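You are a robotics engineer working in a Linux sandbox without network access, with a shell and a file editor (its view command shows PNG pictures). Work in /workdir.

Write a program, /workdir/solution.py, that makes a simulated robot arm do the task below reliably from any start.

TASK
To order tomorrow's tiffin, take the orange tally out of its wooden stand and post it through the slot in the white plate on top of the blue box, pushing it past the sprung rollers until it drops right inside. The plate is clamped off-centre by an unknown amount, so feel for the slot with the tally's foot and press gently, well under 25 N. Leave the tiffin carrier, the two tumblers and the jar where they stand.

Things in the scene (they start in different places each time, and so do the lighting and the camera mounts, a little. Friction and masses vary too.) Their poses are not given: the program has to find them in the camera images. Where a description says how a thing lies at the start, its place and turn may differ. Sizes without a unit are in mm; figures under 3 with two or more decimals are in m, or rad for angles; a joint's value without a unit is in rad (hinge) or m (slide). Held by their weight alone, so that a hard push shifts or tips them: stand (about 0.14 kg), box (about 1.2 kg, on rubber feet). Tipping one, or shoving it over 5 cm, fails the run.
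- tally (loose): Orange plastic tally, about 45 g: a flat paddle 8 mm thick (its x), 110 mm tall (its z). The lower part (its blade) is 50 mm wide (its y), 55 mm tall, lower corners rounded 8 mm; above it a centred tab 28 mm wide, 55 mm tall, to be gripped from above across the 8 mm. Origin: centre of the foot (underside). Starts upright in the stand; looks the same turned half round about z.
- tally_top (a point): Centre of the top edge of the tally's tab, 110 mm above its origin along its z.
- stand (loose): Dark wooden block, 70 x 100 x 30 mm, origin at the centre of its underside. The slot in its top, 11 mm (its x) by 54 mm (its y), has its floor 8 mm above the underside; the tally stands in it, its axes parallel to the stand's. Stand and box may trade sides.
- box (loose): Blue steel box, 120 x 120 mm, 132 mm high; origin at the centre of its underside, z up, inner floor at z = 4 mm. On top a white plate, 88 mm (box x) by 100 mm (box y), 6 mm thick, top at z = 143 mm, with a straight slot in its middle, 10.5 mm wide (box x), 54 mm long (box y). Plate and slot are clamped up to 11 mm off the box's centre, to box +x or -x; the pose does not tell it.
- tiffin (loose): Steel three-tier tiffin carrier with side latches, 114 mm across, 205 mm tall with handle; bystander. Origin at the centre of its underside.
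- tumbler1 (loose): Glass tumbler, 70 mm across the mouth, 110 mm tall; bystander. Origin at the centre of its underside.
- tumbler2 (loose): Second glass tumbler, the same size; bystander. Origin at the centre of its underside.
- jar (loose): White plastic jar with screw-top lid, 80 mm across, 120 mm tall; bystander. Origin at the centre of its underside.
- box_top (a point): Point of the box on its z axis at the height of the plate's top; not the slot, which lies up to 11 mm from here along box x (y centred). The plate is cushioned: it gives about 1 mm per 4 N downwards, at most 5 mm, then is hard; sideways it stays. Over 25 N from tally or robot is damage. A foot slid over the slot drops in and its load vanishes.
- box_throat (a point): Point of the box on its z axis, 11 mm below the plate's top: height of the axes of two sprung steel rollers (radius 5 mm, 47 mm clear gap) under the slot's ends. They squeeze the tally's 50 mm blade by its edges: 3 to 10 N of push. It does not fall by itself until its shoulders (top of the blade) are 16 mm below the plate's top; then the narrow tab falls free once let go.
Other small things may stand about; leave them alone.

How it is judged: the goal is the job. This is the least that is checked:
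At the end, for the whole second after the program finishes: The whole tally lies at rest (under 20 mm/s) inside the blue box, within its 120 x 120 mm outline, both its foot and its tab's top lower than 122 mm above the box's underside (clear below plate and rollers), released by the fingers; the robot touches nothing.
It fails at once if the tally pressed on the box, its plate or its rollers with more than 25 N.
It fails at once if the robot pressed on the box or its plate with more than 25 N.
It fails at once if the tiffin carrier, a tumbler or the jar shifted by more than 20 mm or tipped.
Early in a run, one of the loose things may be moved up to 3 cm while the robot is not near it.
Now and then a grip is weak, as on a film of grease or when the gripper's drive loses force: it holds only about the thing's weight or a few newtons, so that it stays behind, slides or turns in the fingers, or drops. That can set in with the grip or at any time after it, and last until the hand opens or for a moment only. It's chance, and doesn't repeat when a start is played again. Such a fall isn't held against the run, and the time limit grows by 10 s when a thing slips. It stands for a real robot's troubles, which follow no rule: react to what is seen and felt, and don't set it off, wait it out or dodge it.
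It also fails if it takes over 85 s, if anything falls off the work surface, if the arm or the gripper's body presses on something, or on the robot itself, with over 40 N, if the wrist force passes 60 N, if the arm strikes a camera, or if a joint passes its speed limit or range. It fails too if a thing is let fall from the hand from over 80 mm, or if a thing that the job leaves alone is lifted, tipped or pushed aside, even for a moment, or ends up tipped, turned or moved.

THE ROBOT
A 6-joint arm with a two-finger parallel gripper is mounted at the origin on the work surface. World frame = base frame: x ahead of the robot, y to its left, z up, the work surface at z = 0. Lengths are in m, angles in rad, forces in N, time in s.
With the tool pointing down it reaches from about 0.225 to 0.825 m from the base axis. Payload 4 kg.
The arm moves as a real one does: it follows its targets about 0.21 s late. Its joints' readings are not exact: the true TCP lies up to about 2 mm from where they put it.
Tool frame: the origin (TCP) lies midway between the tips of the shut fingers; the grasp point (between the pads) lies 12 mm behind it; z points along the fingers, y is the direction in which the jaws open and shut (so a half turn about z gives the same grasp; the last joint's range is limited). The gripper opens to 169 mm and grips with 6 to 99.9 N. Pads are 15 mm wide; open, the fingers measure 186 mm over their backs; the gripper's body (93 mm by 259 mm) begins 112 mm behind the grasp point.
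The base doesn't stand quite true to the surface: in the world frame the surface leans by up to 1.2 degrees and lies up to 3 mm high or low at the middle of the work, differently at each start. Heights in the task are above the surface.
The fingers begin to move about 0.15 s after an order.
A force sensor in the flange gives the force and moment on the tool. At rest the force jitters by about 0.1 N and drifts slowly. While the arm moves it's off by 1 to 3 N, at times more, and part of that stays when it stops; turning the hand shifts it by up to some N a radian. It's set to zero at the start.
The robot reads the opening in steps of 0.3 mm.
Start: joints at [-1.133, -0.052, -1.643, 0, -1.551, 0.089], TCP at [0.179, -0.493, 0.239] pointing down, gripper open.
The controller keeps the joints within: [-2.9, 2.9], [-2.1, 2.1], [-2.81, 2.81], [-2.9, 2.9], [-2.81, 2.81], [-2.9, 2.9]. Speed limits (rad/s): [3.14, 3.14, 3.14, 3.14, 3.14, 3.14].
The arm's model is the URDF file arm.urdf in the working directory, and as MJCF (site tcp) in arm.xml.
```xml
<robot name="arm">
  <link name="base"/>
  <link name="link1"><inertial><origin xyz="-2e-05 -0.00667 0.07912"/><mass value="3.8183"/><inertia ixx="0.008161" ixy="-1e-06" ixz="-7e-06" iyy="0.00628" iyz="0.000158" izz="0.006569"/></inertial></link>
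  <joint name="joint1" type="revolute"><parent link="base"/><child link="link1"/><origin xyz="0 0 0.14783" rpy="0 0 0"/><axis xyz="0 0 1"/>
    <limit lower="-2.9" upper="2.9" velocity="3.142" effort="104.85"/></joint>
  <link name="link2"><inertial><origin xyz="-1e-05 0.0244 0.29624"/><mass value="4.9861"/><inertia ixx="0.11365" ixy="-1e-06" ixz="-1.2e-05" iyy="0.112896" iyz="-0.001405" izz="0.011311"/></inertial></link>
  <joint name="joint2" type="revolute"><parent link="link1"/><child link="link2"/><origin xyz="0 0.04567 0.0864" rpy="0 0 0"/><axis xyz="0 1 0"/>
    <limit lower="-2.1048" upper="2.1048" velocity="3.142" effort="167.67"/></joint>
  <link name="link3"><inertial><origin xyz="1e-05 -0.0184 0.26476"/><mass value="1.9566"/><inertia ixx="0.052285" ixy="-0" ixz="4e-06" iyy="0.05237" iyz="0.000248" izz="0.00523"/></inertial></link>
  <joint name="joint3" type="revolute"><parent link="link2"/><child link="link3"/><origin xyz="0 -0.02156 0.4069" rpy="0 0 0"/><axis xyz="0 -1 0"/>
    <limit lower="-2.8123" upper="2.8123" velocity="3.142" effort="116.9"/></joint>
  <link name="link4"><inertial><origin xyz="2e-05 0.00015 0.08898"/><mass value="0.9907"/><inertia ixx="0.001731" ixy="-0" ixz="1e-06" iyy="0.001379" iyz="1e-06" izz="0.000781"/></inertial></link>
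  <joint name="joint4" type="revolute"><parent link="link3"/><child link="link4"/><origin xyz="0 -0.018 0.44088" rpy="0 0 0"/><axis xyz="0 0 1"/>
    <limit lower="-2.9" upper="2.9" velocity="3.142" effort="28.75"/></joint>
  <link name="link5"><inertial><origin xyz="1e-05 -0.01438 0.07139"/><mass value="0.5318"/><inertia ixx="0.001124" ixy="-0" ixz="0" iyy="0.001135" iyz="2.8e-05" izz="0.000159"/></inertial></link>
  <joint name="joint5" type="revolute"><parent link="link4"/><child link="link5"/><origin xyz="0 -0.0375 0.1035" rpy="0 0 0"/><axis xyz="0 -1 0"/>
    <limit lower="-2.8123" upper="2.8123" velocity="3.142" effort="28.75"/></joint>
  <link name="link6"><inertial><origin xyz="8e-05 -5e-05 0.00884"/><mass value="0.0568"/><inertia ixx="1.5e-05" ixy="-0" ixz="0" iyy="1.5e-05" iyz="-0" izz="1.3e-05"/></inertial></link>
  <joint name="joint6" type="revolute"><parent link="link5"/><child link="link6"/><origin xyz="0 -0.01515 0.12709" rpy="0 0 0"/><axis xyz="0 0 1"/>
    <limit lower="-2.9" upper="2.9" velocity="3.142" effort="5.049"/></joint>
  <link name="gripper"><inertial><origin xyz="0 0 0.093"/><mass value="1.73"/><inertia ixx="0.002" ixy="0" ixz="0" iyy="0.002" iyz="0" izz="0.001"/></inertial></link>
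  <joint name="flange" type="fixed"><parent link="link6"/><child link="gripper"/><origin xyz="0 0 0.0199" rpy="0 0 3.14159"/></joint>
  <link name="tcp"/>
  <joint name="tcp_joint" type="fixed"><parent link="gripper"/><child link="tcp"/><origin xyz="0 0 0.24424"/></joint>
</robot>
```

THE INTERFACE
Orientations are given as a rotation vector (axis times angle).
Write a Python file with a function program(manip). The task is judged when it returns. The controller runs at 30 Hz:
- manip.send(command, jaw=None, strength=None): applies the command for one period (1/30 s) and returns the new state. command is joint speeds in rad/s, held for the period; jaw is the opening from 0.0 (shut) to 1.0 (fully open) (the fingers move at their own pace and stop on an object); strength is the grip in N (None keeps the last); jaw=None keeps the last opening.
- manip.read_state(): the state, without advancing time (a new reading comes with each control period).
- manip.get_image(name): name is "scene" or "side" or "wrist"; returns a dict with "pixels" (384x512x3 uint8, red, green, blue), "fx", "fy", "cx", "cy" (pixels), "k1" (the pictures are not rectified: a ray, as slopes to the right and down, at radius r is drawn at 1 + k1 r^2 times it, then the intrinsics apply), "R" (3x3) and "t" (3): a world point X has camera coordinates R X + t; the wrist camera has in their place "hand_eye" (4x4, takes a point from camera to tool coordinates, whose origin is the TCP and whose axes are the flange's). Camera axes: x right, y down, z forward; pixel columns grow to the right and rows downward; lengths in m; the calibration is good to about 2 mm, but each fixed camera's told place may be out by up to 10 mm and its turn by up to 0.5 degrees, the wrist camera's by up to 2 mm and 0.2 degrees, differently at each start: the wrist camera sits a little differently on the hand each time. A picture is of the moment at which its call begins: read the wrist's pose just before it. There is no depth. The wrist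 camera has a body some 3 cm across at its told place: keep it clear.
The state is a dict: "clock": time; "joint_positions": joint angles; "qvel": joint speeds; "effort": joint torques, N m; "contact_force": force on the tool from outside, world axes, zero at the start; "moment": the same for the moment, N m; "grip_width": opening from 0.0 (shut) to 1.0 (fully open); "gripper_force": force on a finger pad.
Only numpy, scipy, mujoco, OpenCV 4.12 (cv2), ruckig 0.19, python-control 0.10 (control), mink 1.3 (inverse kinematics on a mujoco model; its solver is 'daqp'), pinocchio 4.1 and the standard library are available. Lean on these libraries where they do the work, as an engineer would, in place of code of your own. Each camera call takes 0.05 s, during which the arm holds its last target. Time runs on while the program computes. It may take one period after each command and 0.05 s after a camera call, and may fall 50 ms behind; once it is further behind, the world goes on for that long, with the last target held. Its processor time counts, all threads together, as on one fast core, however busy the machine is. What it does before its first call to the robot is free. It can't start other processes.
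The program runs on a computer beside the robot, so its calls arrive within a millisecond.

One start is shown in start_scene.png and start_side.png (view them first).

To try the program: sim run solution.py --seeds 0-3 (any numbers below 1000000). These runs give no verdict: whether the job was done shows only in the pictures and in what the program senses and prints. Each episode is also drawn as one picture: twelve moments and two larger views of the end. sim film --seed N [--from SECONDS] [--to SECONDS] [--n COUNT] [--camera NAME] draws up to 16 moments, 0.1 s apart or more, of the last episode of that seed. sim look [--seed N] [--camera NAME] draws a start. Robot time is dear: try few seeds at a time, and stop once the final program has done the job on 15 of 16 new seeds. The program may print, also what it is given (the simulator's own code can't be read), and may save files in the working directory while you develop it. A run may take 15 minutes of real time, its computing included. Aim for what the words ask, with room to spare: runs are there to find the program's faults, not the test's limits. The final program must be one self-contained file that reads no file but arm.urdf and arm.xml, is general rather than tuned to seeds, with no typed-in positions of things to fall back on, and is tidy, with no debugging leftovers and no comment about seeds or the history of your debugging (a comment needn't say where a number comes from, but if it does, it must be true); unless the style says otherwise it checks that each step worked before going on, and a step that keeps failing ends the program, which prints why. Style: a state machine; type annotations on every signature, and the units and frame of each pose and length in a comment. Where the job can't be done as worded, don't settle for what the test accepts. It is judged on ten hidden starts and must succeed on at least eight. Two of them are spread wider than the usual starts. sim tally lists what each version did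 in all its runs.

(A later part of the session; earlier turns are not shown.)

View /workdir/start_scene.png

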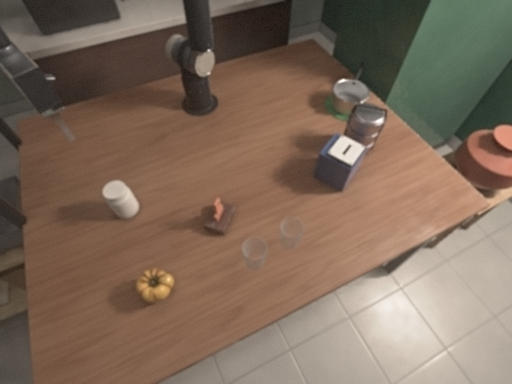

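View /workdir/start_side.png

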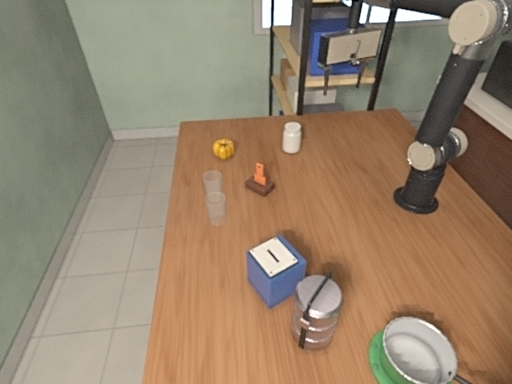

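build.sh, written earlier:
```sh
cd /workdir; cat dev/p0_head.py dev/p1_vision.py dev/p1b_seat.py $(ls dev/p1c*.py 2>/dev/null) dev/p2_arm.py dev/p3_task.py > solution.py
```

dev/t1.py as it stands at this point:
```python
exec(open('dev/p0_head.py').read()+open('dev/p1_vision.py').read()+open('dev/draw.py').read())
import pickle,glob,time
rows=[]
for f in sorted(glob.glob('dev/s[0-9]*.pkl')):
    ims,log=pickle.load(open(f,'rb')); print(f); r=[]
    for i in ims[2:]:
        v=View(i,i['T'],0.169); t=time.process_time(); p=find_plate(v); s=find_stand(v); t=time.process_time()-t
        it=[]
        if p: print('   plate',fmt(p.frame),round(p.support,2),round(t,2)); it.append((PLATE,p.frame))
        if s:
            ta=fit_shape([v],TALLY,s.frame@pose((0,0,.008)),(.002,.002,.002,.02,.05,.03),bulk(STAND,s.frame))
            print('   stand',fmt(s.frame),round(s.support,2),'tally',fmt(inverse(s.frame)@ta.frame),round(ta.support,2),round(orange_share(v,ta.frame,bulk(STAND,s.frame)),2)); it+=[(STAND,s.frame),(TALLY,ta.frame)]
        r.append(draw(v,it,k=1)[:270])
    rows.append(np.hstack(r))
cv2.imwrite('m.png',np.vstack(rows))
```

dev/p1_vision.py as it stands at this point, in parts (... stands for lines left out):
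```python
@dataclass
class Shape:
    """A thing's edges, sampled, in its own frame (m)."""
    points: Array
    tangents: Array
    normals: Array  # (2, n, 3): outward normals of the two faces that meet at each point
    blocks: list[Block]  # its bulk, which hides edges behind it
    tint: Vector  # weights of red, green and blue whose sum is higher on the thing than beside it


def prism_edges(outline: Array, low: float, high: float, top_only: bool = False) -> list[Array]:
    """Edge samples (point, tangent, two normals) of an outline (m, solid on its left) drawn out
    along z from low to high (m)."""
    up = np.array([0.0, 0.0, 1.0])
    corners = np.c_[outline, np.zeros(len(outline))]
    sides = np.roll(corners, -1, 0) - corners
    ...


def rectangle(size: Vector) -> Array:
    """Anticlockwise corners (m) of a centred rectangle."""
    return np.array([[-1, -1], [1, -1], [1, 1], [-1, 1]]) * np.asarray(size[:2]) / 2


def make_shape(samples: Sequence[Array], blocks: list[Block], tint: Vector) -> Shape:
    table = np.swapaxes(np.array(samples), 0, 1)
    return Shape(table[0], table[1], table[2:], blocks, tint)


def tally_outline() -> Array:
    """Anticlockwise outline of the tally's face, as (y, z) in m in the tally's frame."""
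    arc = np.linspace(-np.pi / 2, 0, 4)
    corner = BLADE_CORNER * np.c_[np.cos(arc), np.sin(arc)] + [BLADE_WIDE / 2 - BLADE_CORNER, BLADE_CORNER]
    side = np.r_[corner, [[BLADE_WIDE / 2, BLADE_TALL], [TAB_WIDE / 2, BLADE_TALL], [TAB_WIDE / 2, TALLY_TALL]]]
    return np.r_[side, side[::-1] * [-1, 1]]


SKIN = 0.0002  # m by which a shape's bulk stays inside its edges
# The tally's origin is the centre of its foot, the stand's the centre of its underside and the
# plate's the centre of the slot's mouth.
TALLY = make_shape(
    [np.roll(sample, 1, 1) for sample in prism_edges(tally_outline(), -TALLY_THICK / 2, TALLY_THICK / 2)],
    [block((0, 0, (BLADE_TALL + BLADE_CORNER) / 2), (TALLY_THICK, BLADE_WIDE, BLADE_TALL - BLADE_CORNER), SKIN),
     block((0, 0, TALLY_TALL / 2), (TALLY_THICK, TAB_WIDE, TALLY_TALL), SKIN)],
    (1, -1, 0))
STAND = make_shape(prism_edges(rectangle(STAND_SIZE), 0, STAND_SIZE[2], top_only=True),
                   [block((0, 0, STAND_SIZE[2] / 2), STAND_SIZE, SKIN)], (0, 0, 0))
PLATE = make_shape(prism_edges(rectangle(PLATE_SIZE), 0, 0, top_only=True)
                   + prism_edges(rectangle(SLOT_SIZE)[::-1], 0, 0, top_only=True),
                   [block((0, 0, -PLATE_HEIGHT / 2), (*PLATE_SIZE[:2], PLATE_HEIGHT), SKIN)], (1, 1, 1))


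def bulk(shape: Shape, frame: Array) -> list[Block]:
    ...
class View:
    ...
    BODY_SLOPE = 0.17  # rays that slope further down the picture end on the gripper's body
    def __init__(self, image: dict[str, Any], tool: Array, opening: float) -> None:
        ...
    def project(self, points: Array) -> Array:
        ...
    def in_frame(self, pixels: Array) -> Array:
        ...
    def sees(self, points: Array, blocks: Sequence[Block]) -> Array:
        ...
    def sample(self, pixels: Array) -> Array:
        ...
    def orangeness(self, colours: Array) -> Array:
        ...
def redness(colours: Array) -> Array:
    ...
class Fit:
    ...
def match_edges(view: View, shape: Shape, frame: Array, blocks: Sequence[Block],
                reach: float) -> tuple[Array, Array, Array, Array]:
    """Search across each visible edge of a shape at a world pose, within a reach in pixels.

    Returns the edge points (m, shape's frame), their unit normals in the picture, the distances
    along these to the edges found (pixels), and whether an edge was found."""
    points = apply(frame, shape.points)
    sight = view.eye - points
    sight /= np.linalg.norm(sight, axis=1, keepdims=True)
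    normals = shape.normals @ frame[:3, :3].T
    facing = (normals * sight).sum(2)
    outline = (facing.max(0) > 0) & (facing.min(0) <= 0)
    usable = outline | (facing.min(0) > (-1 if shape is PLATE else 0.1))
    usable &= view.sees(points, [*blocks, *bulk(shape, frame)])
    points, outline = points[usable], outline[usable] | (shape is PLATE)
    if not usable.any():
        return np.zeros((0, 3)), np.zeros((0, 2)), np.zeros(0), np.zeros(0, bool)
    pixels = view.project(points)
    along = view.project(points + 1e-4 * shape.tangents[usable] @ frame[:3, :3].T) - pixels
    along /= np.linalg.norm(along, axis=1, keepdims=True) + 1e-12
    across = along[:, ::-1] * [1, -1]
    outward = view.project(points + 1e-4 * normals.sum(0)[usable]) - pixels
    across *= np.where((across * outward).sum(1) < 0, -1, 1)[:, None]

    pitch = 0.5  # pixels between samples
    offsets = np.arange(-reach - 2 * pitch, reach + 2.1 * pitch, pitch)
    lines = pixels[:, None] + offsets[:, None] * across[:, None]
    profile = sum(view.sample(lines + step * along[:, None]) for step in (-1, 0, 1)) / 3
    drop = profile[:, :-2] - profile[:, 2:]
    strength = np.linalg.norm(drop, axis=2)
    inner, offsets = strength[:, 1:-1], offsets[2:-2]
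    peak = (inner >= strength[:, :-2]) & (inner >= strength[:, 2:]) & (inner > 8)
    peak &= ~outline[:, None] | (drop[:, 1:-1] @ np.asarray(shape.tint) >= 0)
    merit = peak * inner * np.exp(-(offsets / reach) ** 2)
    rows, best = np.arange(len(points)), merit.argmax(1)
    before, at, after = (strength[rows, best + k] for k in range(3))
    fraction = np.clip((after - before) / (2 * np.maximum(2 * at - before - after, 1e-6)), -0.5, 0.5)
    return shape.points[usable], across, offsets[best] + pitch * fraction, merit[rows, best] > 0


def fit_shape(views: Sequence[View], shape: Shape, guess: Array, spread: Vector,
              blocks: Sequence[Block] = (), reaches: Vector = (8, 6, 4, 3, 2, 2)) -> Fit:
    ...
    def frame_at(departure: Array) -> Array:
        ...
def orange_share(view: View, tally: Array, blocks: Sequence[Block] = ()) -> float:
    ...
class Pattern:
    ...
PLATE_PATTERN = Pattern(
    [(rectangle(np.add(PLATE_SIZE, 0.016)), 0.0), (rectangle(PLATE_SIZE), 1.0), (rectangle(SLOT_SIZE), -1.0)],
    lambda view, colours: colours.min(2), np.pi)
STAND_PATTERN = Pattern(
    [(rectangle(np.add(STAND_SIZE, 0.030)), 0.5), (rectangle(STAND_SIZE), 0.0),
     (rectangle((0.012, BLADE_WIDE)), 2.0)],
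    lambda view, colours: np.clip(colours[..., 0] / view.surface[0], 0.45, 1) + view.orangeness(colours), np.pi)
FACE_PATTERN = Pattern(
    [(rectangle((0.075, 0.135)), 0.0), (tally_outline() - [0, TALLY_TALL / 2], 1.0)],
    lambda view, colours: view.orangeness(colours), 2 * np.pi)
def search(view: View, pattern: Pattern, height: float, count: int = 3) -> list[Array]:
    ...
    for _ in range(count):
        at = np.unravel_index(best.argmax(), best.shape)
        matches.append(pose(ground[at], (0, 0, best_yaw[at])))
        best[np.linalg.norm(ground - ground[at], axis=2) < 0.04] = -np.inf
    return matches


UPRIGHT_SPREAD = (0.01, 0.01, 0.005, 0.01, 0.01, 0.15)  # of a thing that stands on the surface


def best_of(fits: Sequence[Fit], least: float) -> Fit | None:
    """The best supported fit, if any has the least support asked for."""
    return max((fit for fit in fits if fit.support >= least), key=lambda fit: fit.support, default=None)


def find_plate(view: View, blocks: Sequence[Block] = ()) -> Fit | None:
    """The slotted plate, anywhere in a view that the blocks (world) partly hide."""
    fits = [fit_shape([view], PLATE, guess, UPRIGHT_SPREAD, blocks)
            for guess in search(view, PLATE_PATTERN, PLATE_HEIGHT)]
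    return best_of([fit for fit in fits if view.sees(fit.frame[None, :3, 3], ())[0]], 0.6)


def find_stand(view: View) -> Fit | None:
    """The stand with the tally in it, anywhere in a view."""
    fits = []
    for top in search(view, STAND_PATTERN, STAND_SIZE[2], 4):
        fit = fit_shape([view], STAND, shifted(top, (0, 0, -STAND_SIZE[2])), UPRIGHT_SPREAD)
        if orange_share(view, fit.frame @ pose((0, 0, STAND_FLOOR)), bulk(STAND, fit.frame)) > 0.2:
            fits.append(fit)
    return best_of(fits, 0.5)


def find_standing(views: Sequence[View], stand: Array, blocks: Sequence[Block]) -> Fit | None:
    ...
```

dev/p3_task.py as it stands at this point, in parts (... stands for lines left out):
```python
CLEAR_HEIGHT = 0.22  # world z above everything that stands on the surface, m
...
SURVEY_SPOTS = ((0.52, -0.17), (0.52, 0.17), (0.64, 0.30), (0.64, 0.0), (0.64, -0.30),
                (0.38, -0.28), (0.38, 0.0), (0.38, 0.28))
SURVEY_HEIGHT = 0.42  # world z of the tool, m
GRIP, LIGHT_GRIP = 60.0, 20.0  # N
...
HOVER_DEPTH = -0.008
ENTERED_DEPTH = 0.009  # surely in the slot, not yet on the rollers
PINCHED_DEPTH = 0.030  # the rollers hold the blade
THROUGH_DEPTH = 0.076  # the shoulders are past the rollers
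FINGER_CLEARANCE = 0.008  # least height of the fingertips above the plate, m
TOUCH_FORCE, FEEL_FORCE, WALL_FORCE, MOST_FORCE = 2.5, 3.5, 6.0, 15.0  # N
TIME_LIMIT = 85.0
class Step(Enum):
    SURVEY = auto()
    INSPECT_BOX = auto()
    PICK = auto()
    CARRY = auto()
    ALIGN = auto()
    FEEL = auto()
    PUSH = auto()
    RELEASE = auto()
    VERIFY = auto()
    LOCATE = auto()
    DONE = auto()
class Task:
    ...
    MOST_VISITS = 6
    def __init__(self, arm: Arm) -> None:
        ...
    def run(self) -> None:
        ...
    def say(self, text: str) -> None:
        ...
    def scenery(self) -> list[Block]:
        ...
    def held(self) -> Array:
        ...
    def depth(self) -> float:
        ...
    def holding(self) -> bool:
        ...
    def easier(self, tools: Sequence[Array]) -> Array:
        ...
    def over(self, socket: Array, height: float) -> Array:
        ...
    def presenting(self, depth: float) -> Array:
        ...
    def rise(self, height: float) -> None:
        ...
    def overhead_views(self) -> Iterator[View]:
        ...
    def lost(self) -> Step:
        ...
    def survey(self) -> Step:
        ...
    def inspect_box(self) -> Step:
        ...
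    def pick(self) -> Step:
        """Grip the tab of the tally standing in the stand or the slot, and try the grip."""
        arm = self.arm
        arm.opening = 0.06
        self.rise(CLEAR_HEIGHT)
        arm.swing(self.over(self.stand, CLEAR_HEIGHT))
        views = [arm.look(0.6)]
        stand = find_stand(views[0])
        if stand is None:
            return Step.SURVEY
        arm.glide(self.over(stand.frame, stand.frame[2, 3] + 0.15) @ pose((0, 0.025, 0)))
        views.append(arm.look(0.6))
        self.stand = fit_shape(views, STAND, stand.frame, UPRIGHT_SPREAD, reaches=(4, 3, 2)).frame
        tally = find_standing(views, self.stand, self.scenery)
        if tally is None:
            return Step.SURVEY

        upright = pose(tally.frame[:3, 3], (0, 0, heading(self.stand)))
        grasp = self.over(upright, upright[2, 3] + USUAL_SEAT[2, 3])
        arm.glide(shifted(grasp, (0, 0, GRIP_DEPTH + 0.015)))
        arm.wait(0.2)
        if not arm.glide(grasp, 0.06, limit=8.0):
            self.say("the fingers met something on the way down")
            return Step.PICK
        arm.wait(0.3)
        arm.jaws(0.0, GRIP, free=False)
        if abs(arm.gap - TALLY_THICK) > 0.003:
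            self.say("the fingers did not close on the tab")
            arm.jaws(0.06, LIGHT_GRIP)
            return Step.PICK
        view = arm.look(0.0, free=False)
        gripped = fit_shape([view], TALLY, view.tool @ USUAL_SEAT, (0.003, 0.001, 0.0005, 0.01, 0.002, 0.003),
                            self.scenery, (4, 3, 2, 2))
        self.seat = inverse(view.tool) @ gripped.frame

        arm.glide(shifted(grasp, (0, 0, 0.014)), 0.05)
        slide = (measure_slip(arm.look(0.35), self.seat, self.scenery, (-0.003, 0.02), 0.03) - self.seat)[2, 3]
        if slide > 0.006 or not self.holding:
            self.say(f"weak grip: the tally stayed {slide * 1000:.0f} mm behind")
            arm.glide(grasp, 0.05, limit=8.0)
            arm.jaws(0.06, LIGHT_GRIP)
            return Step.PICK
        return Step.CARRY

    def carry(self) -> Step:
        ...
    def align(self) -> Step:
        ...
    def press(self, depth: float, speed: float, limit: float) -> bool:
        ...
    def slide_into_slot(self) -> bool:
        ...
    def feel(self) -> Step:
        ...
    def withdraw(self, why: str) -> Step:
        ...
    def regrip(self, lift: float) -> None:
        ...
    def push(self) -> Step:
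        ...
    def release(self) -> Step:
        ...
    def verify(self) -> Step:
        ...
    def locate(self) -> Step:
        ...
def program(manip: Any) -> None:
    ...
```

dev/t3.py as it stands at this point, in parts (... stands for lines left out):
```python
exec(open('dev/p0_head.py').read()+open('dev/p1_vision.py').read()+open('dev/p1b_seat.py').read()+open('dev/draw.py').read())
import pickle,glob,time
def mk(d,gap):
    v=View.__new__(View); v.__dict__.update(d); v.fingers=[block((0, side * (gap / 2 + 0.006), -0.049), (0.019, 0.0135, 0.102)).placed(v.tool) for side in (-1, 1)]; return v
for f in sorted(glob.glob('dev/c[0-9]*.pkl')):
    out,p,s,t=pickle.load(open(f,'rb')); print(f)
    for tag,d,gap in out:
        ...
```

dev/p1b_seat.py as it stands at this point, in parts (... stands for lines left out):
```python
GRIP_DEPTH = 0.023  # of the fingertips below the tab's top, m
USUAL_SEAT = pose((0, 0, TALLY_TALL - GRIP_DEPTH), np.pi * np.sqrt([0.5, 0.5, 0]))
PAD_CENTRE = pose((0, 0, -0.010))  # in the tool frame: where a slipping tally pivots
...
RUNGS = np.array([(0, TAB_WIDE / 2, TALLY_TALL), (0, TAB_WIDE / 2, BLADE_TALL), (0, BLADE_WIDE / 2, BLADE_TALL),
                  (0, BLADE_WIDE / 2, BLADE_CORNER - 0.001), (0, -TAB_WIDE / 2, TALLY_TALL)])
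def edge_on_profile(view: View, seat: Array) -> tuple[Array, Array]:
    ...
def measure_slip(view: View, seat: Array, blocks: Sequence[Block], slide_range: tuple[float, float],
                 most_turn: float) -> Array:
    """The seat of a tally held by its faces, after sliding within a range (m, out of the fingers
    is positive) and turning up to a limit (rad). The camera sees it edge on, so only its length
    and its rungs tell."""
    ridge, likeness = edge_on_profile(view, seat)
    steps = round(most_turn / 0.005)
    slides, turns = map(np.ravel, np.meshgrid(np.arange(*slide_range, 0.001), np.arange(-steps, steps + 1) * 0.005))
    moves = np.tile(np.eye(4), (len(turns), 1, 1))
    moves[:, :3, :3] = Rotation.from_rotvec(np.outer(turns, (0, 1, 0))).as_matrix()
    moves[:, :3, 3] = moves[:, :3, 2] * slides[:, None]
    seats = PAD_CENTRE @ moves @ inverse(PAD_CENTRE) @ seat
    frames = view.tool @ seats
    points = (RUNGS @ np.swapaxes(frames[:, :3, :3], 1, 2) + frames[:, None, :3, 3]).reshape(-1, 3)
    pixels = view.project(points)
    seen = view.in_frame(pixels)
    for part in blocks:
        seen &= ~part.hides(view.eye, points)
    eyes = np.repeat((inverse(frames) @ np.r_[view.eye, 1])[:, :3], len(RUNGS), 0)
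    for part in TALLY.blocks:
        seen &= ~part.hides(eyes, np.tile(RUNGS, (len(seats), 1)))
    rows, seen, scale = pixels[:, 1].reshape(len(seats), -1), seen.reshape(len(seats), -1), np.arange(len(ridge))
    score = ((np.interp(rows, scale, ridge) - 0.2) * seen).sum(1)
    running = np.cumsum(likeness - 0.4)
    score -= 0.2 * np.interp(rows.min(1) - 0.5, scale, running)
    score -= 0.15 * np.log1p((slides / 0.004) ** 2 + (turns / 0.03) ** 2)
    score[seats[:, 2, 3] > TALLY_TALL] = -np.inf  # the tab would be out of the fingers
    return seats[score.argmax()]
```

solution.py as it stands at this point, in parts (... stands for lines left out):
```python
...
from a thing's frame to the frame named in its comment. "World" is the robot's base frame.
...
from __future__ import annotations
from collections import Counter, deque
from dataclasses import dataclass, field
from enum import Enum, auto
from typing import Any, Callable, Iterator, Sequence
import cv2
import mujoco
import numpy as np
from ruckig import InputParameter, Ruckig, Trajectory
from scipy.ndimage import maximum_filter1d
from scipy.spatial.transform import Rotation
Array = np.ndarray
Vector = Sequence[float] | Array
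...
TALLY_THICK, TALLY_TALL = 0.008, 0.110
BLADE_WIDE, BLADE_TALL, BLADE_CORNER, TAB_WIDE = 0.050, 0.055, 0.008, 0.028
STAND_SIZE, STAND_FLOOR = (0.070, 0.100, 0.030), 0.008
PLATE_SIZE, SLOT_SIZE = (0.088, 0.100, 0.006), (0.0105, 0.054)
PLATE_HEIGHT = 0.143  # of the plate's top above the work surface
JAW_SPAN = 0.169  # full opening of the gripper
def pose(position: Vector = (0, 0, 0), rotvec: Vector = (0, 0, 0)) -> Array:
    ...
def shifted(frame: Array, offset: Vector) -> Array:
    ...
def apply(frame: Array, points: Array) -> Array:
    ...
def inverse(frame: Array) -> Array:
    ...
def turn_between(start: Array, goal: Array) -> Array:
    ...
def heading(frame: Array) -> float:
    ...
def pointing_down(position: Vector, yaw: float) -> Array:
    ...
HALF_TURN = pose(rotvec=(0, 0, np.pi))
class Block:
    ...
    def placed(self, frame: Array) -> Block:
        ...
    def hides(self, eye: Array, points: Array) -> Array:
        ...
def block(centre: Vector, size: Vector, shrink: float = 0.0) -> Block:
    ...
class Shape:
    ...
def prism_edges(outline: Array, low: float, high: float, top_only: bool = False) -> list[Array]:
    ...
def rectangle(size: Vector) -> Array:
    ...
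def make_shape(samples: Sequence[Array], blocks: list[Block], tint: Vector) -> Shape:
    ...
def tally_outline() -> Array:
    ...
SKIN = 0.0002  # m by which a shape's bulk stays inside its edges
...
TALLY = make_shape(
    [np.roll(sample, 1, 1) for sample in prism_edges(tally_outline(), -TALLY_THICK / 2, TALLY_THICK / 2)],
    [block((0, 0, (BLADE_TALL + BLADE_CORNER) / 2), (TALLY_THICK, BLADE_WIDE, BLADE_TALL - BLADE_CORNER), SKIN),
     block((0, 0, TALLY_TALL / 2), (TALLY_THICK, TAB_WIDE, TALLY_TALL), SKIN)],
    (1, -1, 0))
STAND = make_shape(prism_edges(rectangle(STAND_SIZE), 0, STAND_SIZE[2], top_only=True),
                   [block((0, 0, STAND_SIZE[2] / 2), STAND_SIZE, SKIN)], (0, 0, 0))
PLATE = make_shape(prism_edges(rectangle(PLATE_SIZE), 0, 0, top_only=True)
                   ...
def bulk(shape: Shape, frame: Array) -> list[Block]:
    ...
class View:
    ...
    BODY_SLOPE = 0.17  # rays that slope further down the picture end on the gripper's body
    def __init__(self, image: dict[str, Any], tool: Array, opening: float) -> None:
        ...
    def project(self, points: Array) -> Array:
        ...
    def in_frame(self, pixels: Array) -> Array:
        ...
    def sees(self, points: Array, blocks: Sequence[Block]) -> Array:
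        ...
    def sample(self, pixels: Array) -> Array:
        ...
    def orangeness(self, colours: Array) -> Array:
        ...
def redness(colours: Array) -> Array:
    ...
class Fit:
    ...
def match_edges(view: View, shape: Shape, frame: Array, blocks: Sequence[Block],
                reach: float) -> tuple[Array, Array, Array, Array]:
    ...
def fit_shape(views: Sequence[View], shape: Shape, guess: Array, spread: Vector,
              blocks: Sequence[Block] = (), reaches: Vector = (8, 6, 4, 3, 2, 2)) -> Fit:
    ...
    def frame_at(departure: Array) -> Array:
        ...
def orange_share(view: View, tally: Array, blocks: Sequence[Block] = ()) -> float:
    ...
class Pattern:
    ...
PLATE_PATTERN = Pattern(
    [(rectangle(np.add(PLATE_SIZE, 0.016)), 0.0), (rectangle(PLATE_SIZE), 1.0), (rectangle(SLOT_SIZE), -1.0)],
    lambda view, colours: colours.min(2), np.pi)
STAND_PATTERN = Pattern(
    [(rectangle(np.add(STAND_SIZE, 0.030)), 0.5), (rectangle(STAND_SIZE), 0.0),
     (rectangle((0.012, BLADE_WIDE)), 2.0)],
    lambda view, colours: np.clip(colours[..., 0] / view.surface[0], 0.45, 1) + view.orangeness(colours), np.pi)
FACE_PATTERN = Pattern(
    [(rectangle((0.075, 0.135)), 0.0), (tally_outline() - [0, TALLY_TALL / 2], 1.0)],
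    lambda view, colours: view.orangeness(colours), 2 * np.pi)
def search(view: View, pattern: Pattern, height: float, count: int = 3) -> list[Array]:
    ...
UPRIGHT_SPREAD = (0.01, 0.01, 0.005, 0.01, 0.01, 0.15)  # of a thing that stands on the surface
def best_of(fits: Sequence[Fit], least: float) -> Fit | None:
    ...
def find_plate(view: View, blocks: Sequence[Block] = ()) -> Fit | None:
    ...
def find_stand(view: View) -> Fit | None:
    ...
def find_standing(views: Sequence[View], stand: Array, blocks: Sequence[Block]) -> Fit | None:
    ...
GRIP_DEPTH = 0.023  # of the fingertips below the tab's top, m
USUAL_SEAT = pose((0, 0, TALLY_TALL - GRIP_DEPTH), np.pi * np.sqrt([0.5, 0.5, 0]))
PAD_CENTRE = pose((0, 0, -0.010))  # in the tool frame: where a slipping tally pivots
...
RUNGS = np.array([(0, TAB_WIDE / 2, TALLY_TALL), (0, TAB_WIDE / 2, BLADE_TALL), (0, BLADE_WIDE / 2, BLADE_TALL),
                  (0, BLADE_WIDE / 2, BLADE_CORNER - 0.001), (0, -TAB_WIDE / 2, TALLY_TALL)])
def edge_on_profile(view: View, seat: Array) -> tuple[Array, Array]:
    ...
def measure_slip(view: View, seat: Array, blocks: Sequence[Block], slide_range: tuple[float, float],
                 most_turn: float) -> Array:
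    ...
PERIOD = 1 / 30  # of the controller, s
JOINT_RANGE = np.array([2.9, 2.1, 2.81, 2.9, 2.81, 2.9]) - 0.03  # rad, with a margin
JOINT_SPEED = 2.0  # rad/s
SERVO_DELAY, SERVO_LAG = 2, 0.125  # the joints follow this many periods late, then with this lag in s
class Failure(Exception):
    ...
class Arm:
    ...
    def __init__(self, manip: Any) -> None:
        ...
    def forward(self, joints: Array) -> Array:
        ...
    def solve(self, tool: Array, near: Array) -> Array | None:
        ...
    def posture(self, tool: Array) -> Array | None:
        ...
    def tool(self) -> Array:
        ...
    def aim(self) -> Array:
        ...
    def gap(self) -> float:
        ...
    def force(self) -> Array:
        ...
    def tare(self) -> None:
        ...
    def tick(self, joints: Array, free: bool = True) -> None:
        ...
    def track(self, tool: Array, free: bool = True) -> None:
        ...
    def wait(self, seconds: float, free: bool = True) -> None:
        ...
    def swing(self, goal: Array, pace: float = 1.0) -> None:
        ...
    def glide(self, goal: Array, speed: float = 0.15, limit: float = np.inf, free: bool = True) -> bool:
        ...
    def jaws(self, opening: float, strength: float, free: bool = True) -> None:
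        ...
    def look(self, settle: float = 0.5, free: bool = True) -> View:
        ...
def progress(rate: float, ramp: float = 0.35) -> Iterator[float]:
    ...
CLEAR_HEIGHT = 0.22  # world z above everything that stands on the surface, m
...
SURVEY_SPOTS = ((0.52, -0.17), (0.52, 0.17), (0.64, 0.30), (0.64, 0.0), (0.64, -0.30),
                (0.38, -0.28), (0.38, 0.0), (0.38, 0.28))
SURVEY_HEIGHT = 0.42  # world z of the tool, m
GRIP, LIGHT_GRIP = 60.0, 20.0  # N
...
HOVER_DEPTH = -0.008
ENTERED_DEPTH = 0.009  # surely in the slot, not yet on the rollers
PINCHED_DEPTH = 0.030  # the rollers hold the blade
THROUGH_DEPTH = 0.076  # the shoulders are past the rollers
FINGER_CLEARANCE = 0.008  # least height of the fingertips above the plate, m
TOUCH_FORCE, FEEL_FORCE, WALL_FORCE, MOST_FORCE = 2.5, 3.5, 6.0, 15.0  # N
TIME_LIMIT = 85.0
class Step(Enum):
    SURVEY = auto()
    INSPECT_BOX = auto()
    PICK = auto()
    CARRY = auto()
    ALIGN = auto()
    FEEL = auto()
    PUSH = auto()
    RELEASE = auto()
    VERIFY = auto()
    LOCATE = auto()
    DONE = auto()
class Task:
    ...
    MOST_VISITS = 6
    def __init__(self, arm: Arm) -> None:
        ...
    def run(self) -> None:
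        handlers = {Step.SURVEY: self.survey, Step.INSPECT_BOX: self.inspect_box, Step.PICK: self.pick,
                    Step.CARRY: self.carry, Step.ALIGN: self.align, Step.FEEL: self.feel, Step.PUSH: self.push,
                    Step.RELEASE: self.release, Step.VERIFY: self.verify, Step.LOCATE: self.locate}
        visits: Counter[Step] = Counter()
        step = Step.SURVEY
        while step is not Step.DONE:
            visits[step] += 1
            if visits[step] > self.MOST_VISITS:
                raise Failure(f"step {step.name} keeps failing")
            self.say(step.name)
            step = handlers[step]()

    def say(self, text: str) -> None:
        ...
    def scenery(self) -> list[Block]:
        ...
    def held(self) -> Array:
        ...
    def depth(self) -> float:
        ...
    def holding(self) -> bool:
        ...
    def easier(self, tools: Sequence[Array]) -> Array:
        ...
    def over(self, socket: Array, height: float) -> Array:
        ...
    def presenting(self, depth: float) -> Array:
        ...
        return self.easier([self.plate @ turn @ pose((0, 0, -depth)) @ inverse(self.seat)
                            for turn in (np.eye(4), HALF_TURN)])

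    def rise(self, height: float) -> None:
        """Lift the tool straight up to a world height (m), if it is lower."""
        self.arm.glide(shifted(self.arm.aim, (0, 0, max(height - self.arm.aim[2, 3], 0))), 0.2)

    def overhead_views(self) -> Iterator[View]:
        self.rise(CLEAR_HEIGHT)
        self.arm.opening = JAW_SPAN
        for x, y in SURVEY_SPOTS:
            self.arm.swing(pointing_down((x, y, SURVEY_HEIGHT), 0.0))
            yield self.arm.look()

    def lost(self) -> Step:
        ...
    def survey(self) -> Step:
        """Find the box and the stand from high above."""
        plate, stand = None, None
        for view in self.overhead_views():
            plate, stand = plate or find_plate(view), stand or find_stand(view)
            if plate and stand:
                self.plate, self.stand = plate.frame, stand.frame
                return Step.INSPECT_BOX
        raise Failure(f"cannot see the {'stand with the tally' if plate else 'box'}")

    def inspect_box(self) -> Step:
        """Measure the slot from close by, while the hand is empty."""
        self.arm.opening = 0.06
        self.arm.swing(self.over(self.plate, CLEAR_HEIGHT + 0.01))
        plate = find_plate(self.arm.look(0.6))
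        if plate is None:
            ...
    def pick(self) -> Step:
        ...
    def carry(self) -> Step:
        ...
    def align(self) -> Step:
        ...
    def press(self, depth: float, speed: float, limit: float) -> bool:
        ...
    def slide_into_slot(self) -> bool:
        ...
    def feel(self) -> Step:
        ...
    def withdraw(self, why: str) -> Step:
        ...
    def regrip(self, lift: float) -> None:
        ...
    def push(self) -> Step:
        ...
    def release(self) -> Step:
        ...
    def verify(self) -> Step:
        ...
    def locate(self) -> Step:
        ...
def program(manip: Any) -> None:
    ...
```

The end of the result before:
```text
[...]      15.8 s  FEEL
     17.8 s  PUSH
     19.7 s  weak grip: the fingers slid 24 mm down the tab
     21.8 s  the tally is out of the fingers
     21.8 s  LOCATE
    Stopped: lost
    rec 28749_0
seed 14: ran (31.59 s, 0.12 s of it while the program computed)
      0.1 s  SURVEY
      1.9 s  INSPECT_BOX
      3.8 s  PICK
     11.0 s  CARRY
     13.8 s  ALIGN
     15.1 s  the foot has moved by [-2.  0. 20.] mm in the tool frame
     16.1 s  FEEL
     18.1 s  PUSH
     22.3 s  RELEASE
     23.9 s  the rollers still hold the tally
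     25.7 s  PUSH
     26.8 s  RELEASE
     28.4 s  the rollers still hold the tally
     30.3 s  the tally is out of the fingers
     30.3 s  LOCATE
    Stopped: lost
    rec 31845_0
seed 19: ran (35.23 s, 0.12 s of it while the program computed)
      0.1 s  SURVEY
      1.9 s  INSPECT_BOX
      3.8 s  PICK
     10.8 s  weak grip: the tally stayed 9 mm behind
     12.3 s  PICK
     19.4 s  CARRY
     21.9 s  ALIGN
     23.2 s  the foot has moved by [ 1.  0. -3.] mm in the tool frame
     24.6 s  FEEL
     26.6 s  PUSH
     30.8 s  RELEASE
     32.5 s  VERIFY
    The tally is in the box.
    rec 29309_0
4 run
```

```bash
cd /workdir; cat > dev/t4.py <<'E'
exec(open('/workdir/dev/lib.py').read())
import sys
ims=[]
for k in sys.argv[1:] or keys():
    rec,log=load(k); row=[]
    for i,r in enumerate(rec):
        if r['tag'] in('overhead_views','inspect_box'): continue
        v=mk(r); im=draw(v,[],k=3)
        if i+1<len(rec):
            for p in v.project(apply(v.tool@rec[i+1]['seat'],RUNGS)): cv2.circle(im,(int(p[0]*3+28),int(p[1]*3+1.5)),2,(0,255,0),-1)
        row.append(label(im[130*3:275*3,215*3:285*3],f"{r['tag']} {r['t']:.1f}"))
    row=row[2:11]; ims+=row+[np.zeros_like(row[0])]*(9-len(row))
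cv2.imwrite('m.png',grid(ims,9))
E
python3 dev/t4.py
```

View /workdir/m.png

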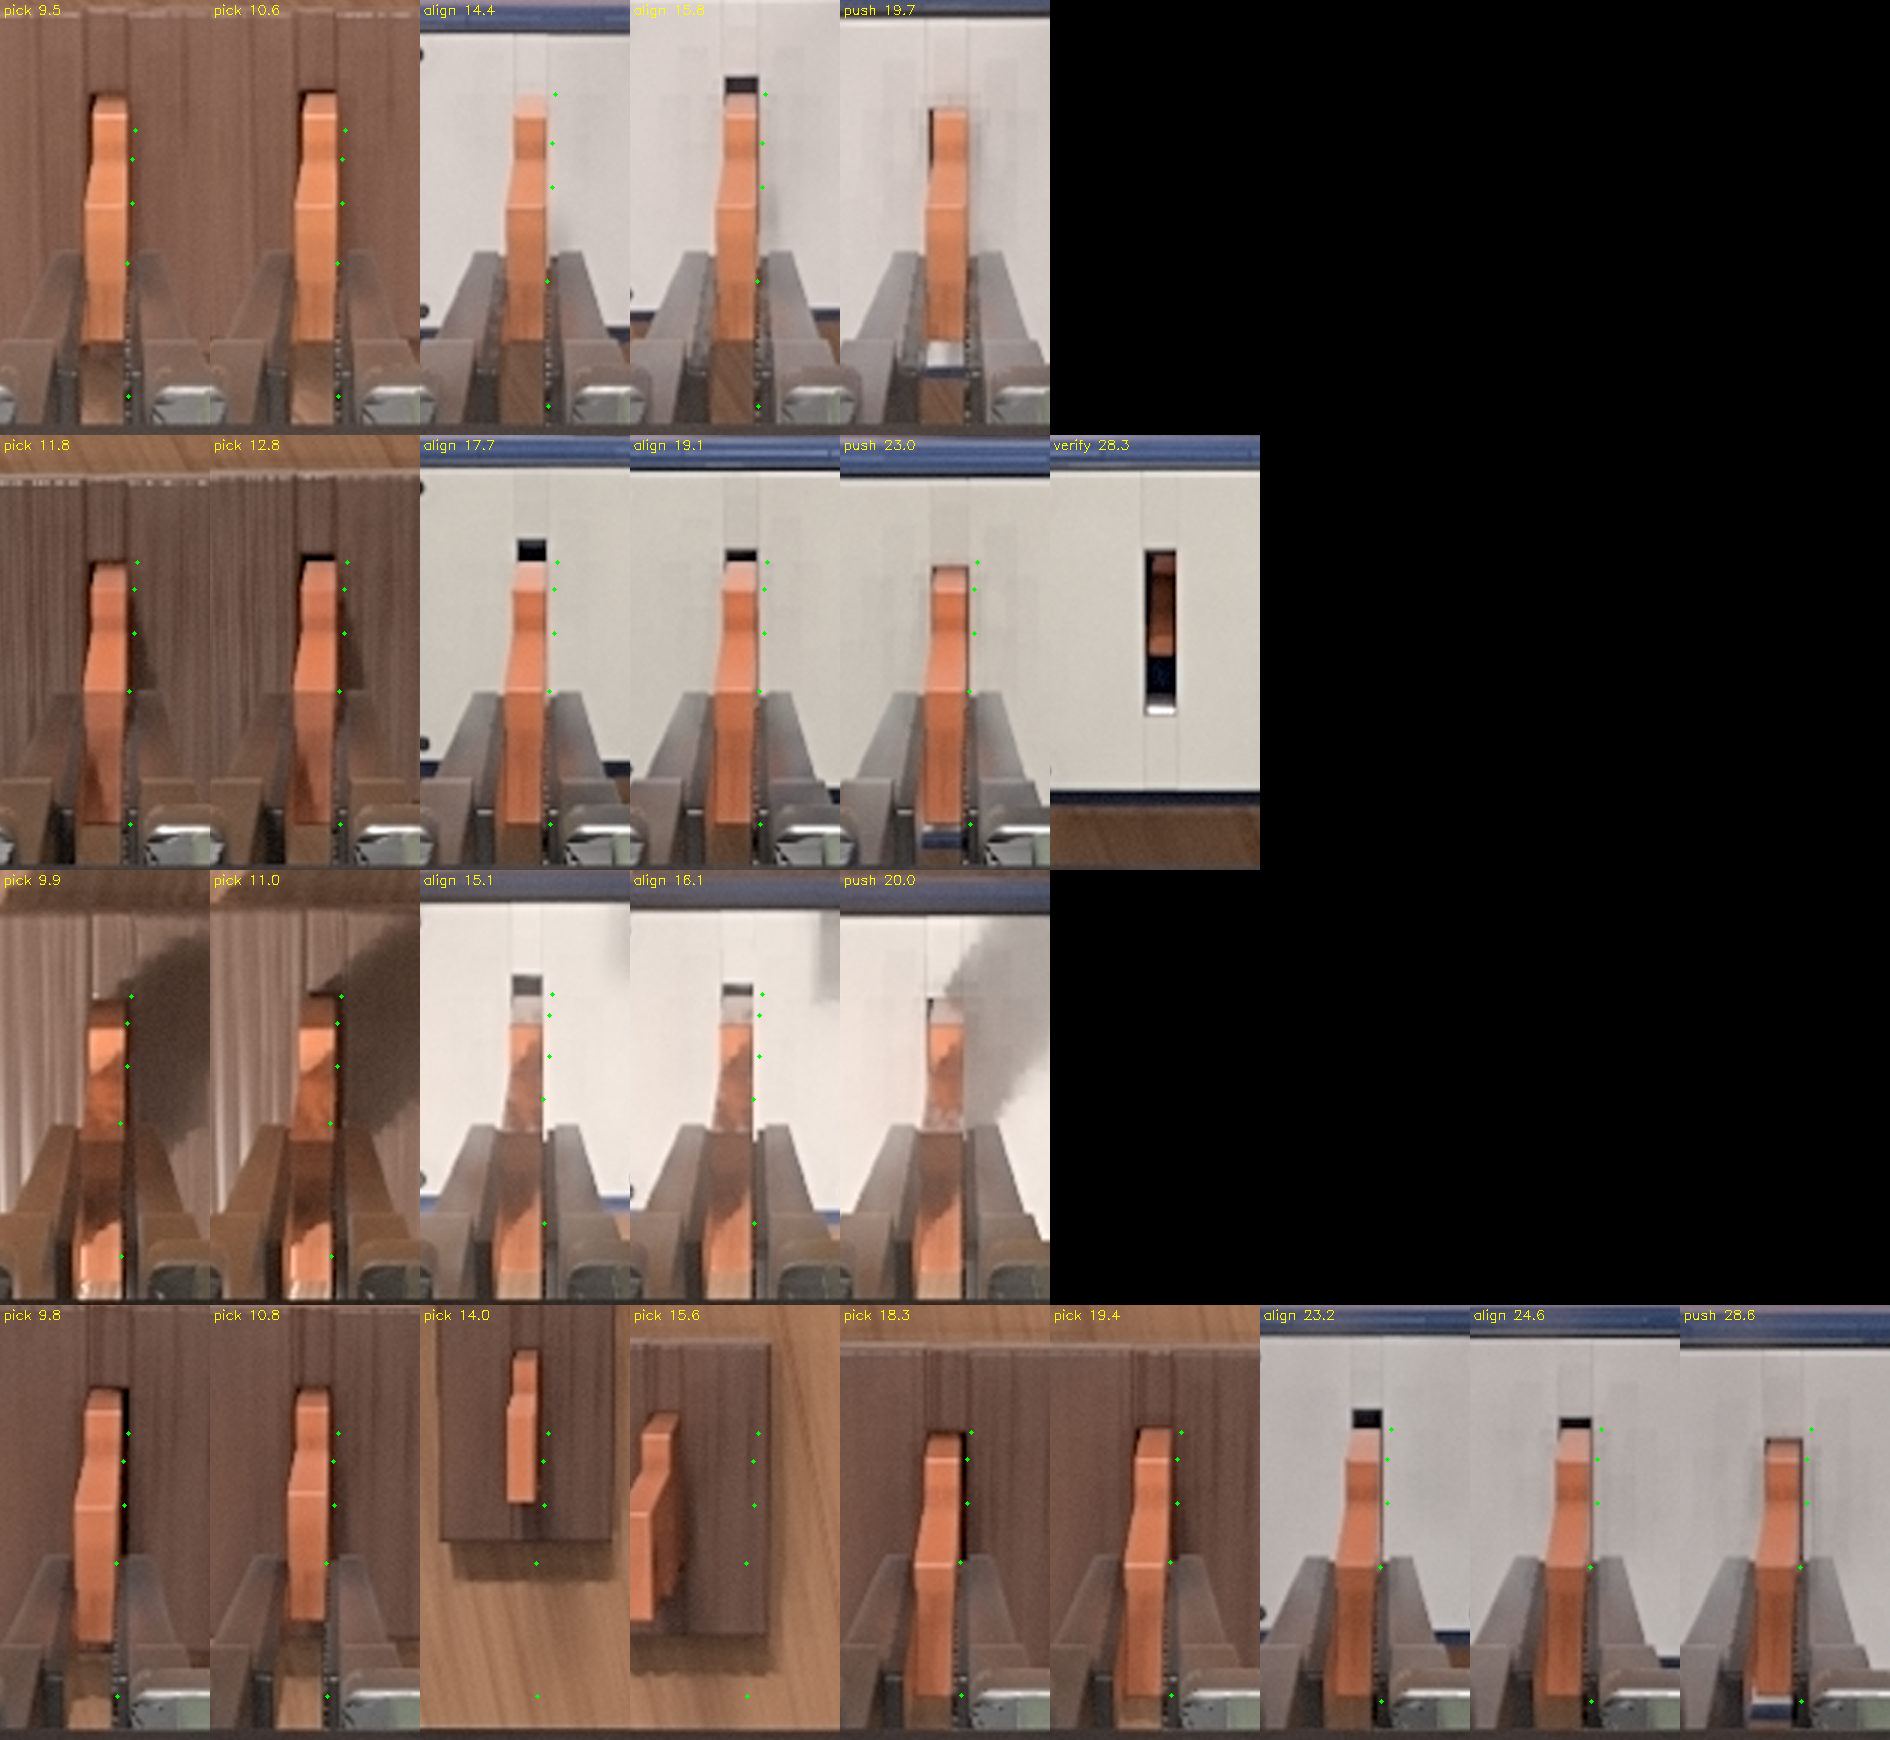

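```bash
cd /workdir; cat > dev/t5.py <<'E'
exec(open('/workdir/dev/lib.py').read())
ims=[]
for k in keys():
    rec,log=load(k); r=[x for x in rec if x['tag']=='pick']; print(k)
    vs=[mk(x) for x in r[:2]]; s=r[2]['stand']; print('used',fmt(s))
    print([fmt(x)[:2]+fmt(x)[5:] for x in search(vs[0],STAND_PATTERN,.03,2)])
    t=find_standing(vs,s,bulk(STAND,s)); print('tally',t and (fmt(inverse(s)@t.frame),t.support), find_stand(vs[0]).support)
    for v in vs:
        c=v.project(s[None,:3,3])[0]; ims.append(draw(v,[(STAND,s),(TALLY,t.frame)],k=3,crop=(c[0],c[1]+5,130,160)))
cv2.imwrite('m.png',grid(ims,4))
E
python3 dev/t5.py
```

View /workdir/m.png

```text
28749_0
used [540.3, 189.5, 4.8, -0.1, -0.0, 140.7]
[[542.8, 191.1, 140.0], [569.8, 224.1, 140.0]]
tally ([0.5, -3.5, 8.0, 0.7, -0.9, 0.3], 0.5217391304347826) 0.8958333333333334
26764_0
used [478.5, -274.0, -3.3, -0.0, -0.0, 152.2]
[[475.0, -279.6, 150.0], [499.0, -333.6, 150.0]]
tally ([-0.2, 1.5, 8.0, 0.0, 0.4, 0.8], 0.925531914893617) 0.9375
31845_0
used [517.4, 258.3, -13.7, 0.0, 0.1, 13.0]
[[515.8, 260.0, 10.0], [524.8, 221.0, 10.0]]
tally ([1.3, -2.0, 8.1, -0.8, -1.1, 2.1], 0.6845238095238095) 0.8541666666666666
29309_0
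used [555.2, 190.4, 1.3, 0.0, -0.0, 168.9]
[[554.6, 196.1, 170.0], [563.6, 235.1, 170.0]]
tally ([0.7, -3.0, 8.0, 0.3, -0.1, -0.8], 0.5351351351351351) 0.7708333333333334
```

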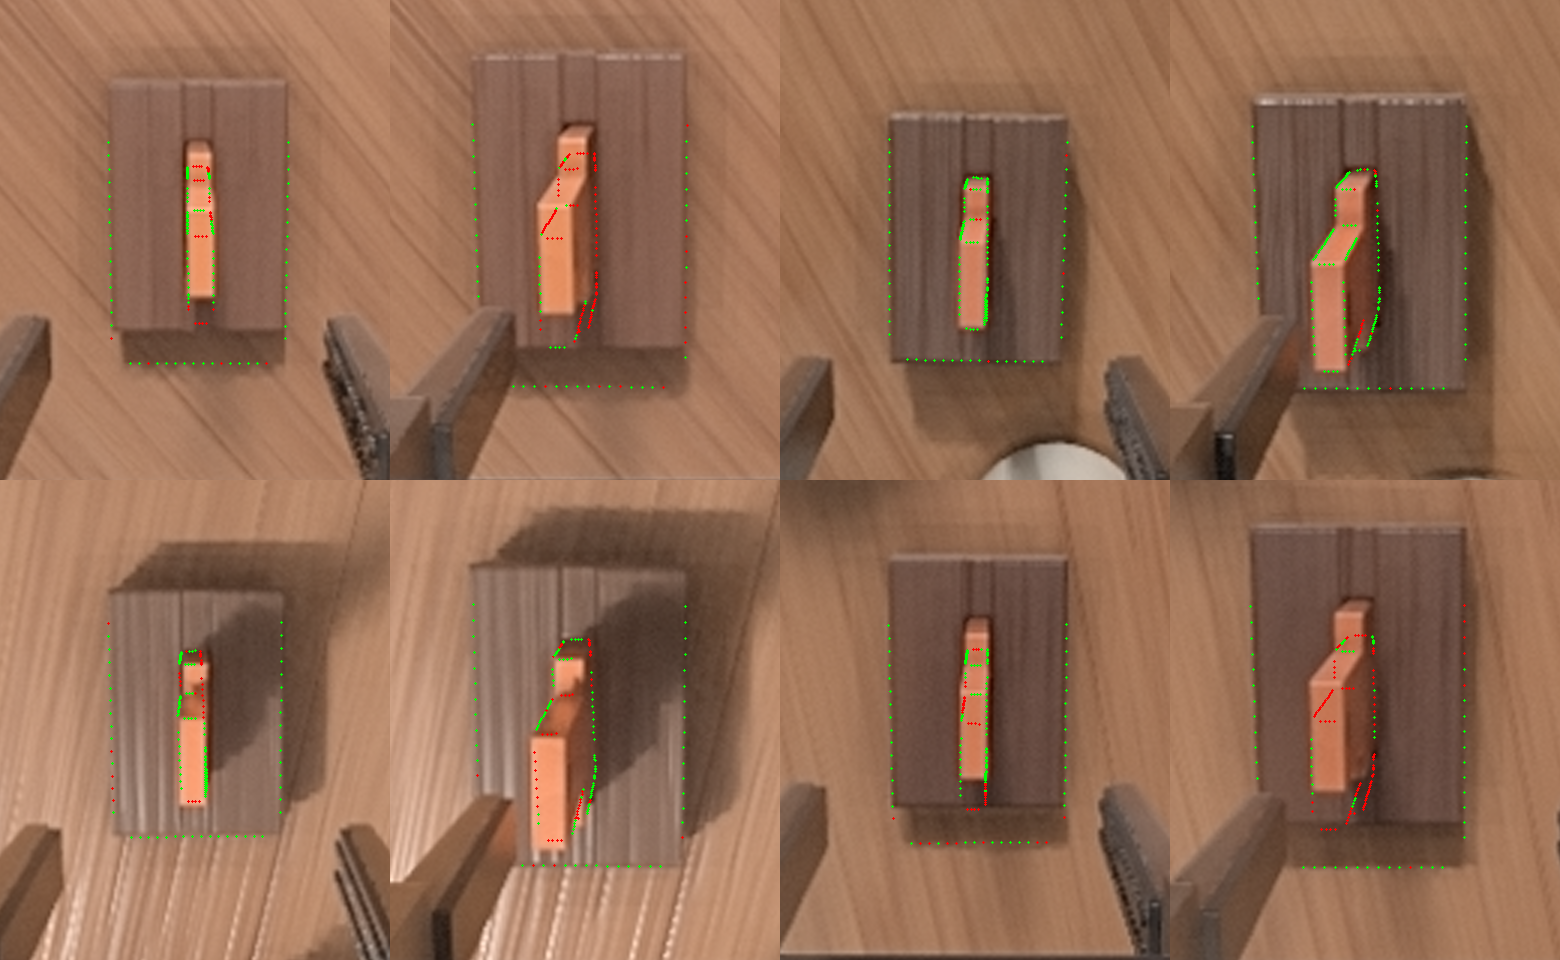

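```bash
cd /workdir; python3 - <<'E'
s=open('dev/p1_vision.py').read()
s=s.replace("""    tint: Vector  # weights of red, green and blue whose sum is higher on the thing than beside it
""","""    tint: Vector  # weights of red, green and blue whose sum is higher on the thing than beside it
    flat: bool  # the edges are those of one upward face, so all count as outline
""")
s=s.replace("blocks: list[Block], tint: Vector) -> Shape:","blocks: list[Block], tint: Vector, flat: bool) -> Shape:").replace("blocks, tint)\n","blocks, tint, flat)\n")
s=s.replace("    (1, -1, 0))","    (1, -1, 0), flat=False)").replace("SKIN)], (0, 0, 0))","SKIN)], (0, 0, 0), flat=True)").replace("SKIN)], (1, 1, 1))","SKIN)], (1, 1, 1), flat=True)")
s=s.replace("""    outline = (facing.max(0) > 0) & (facing.min(0) <= 0)
    usable = outline | (facing.min(0) > (-1 if shape is PLATE else 0.1))
""","""    outline = (facing.max(0) > 0) & (facing.min(0) <= 0) | shape.flat
    usable = outline | (facing.min(0) > 0.1)
""").replace("outline[usable] | (shape is PLATE)","outline[usable]")
a=s.index("def find_stand(");
s=s[:a]+'''def refine_stand(views: Sequence[View], guess: Array) -> Fit:
    """The stand near a guessed world pose. Its shadow can pass for an edge, so several starts are tried."""
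    starts = [guess @ pose((x, y, 0)) for x, y in ((0, 0), (0, 0.012), (0, -0.012), (0.008, 0), (-0.008, 0))]
    fits = [fit_shape(views, STAND, start, UPRIGHT_SPREAD) for start in starts]
    return max(fits, key=lambda fit: fit.support)


def find_stand(view: View) -> Fit | None:
    """The stand with the tally in it, anywhere in a view."""
    fits = []
    for top in search(view, STAND_PATTERN, STAND_SIZE[2], 4):
        guess = shifted(top, (0, 0, -STAND_SIZE[2]))
        if orange_share(view, guess @ pose((0, 0, STAND_FLOOR)), bulk(STAND, guess)) > 0.05:
            fits.append(refine_stand([view], guess))
    return best_of([fit for fit in fits if max(
        orange_share(view, leaning(fit.frame, STAND_FLOOR, lean), bulk(STAND, fit.frame))
        for lean in STAND_LEANS) > 0.3], 0.55)


def find_standing(views: Sequence[View], guesses: Sequence[Array], blocks: Sequence[Block]) -> Fit | None:
    """The upright tally that best fits the views, starting from some guessed world poses."""
    fits = [fit_shape(views, TALLY, guess, (0.002, 0.003, 0.002, 0.01, 0.04, 0.03), blocks, (6, 4, 3, 2, 2))
            for guess in guesses]
    return best_of([fit for fit in fits if orange_share(views[-1], fit.frame, blocks) > 0.4], 0.6)

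'''
s=s.replace('''def best_of(''','''STAND_LEANS = (-0.12, -0.06, 0.0, 0.06, 0.12)  # that the stand's slot allows the tally, rad


def leaning(socket: Array, foot: float, lean: float) -> Array:
    """World pose of the tally in the slot of the stand or plate (world pose), its foot at a height
    (m, in that frame) and leaning (rad) about a point 10 mm above the foot."""
    return socket @ pose((0, 0, foot + 0.01), (0, lean, 0)) @ pose((0, 0, -0.01))


def best_of(''').replace("on the surface\n\n\nSTAND_LEANS","on the surface\nSTAND_LEANS")
open('dev/p1_vision.py','w').write(s)

s=open('dev/p3_task.py').read()
s=s.replace("arm.swing(self.over(self.stand, CLEAR_HEIGHT))","arm.swing(self.over(self.stand, CLEAR_HEIGHT) @ pose((0, -0.04, 0)))")
s=s.replace("self.stand = fit_shape(views, STAND, stand.frame, UPRIGHT_SPREAD, reaches=(4, 3, 2)).frame","self.stand = refine_stand(views, stand.frame).frame")
s=s.replace("find_standing(views, self.stand, self.scenery)","find_standing(views, [leaning(self.stand, STAND_FLOOR, lean) for lean in STAND_LEANS], self.scenery)")
open('dev/p3_task.py','w').write(s)

s=open('dev/p1b_seat.py').read()
s=s.replace("    seen = view.in_frame(pixels)\n","    last_row = view.centre[1] + 0.205 * view.focal[1]  # between the fingers the body starts lower\n    seen = pixels[:, 1] < last_row\n")
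s=s.replace("""    score -= 0.2 * np.interp(rows.min(1) - 0.5, scale, running)
""","""    ends = np.interp([rows.min(1) - 0.5, np.minimum(rows.max(1), last_row) - 0.5], scale, running)
    score += 0.2 * (ends[1] - ends[0])
""")
open('dev/p1b_seat.py','w').write(s)
E
sh dev/build.sh; cat > dev/t5.py <<'E'
exec(open('/workdir/dev/lib.py').read())
ims=[]
for k in keys():
    rec,log=load(k); r=[x for x in rec if x['tag']=='pick']; print(k)
    vs=[mk(x) for x in r[:2]]; f=find_stand(vs[0]); g=refine_stand(vs,f.frame); s=g.frame
    t=find_standing(vs,[leaning(s,STAND_FLOOR,l) for l in STAND_LEANS],bulk(STAND,s)); print(fmt(s),round(f.support,2),round(g.support,2),'tally',t and (fmt(inverse(s)@t.frame),round(t.support,2)))
E
python3 dev/t5.py; rm dev/rec/*; sim run dev/run.py --seeds 12-15,17,19 | grep -v -E "drawn|peaks|printed"
```

```text
28749_0
[546.3, 199.0, -5.0, -0.4, -0.1, 140.8] 0.97 0.82 tally ([-0.8, -1.7, 12.5, 0.1, -0.6, 0.1], 0.91)
26764_0
[477.3, -275.8, -5.4, -0.4, -0.1, 152.3] 0.86 0.75 tally ([-0.3, -0.8, 8.4, 0.1, 0.5, 0.8], 0.93)
31845_0
[517.6, 256.8, -9.0, 0.3, 0.0, 12.3] 0.84 0.88 tally ([1.5, -0.8, 10.0, -0.9, -1.2, 2.7], 0.77)
29309_0
[557.5, 205.1, -3.7, -0.3, -0.0, 169.0] 0.95 0.85 tally ([-0.6, 0.0, 10.5, -0.3, 0.3, -0.1], 0.95)
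seed 12: ran (26.28 s, 0.23 s of it while the program computed)
      0.1 s  SURVEY
      1.9 s  INSPECT_BOX
      4.0 s  PICK
     11.0 s  CARRY
     13.5 s  ALIGN
     16.2 s  the foot has moved by [1. 0. 4.] mm in the tool frame
     16.2 s  FEEL
     17.8 s  PUSH
     21.9 s  RELEASE
     23.6 s  VERIFY
    The tally is in the box.
    rec 26987_0
seed 13: ran (26.73 s, 0.25 s of it while the program computed)
      0.1 s  SURVEY
      1.9 s  INSPECT_BOX
      3.6 s  PICK
     10.9 s  CARRY
     13.4 s  ALIGN
     14.7 s  the foot has moved by [ 0.  0. -4.] mm in the tool frame
     16.1 s  FEEL
     18.2 s  PUSH
     22.3 s  RELEASE
     24.0 s  VERIFY
    The tally is in the box.
    rec 28749_0
seed 14: ran (27.12 s, 0.27 s of it while the program computed)
      0.1 s  SURVEY
      1.9 s  INSPECT_BOX
      3.8 s  PICK
     11.1 s  CARRY
     13.9 s  ALIGN
     16.6 s  FEEL
     18.6 s  PUSH
     22.7 s  RELEASE
     24.4 s  VERIFY
    The tally is in the box.
    rec 31845_0
seed 15: ran (27.02 s, 0.2 s of it while the program computed)
      0.1 s  SURVEY
      1.9 s  INSPECT_BOX
      3.9 s  PICK
     11.1 s  CARRY
     13.8 s  ALIGN
     16.5 s  FEEL
     18.4 s  PUSH
     22.6 s  RELEASE
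     24.3 s  VERIFY
    The tally is in the box.
    rec 33561_0
seed 17: ran (28.91 s, 0.24 s of it while the program computed)
      0.1 s  SURVEY
      3.7 s  INSPECT_BOX
      5.4 s  PICK
     12.8 s  CARRY
     15.8 s  ALIGN
     17.1 s  the foot has moved by [-1.  0.  3.] mm in the tool frame
     18.4 s  FEEL
     20.4 s  PUSH
     24.6 s  RELEASE
     26.3 s  VERIFY
    The tally is in the box.
    rec 30758_0
seed 19: ran (26.99 s, 0.28 s of it while the program computed)
      0.1 s  SURVEY
      1.9 s  INSPECT_BOX
      3.9 s  PICK
     11.2 s  CARRY
     13.8 s  ALIGN
     15.1 s  the foot has moved by [ 1.  0. -4.] mm in the tool frame
     16.5 s  FEEL
     18.5 s  PUSH
     22.6 s  RELEASE
     24.3 s  VERIFY
    The tally is in the box.
    rec 29309_0
6 run
```

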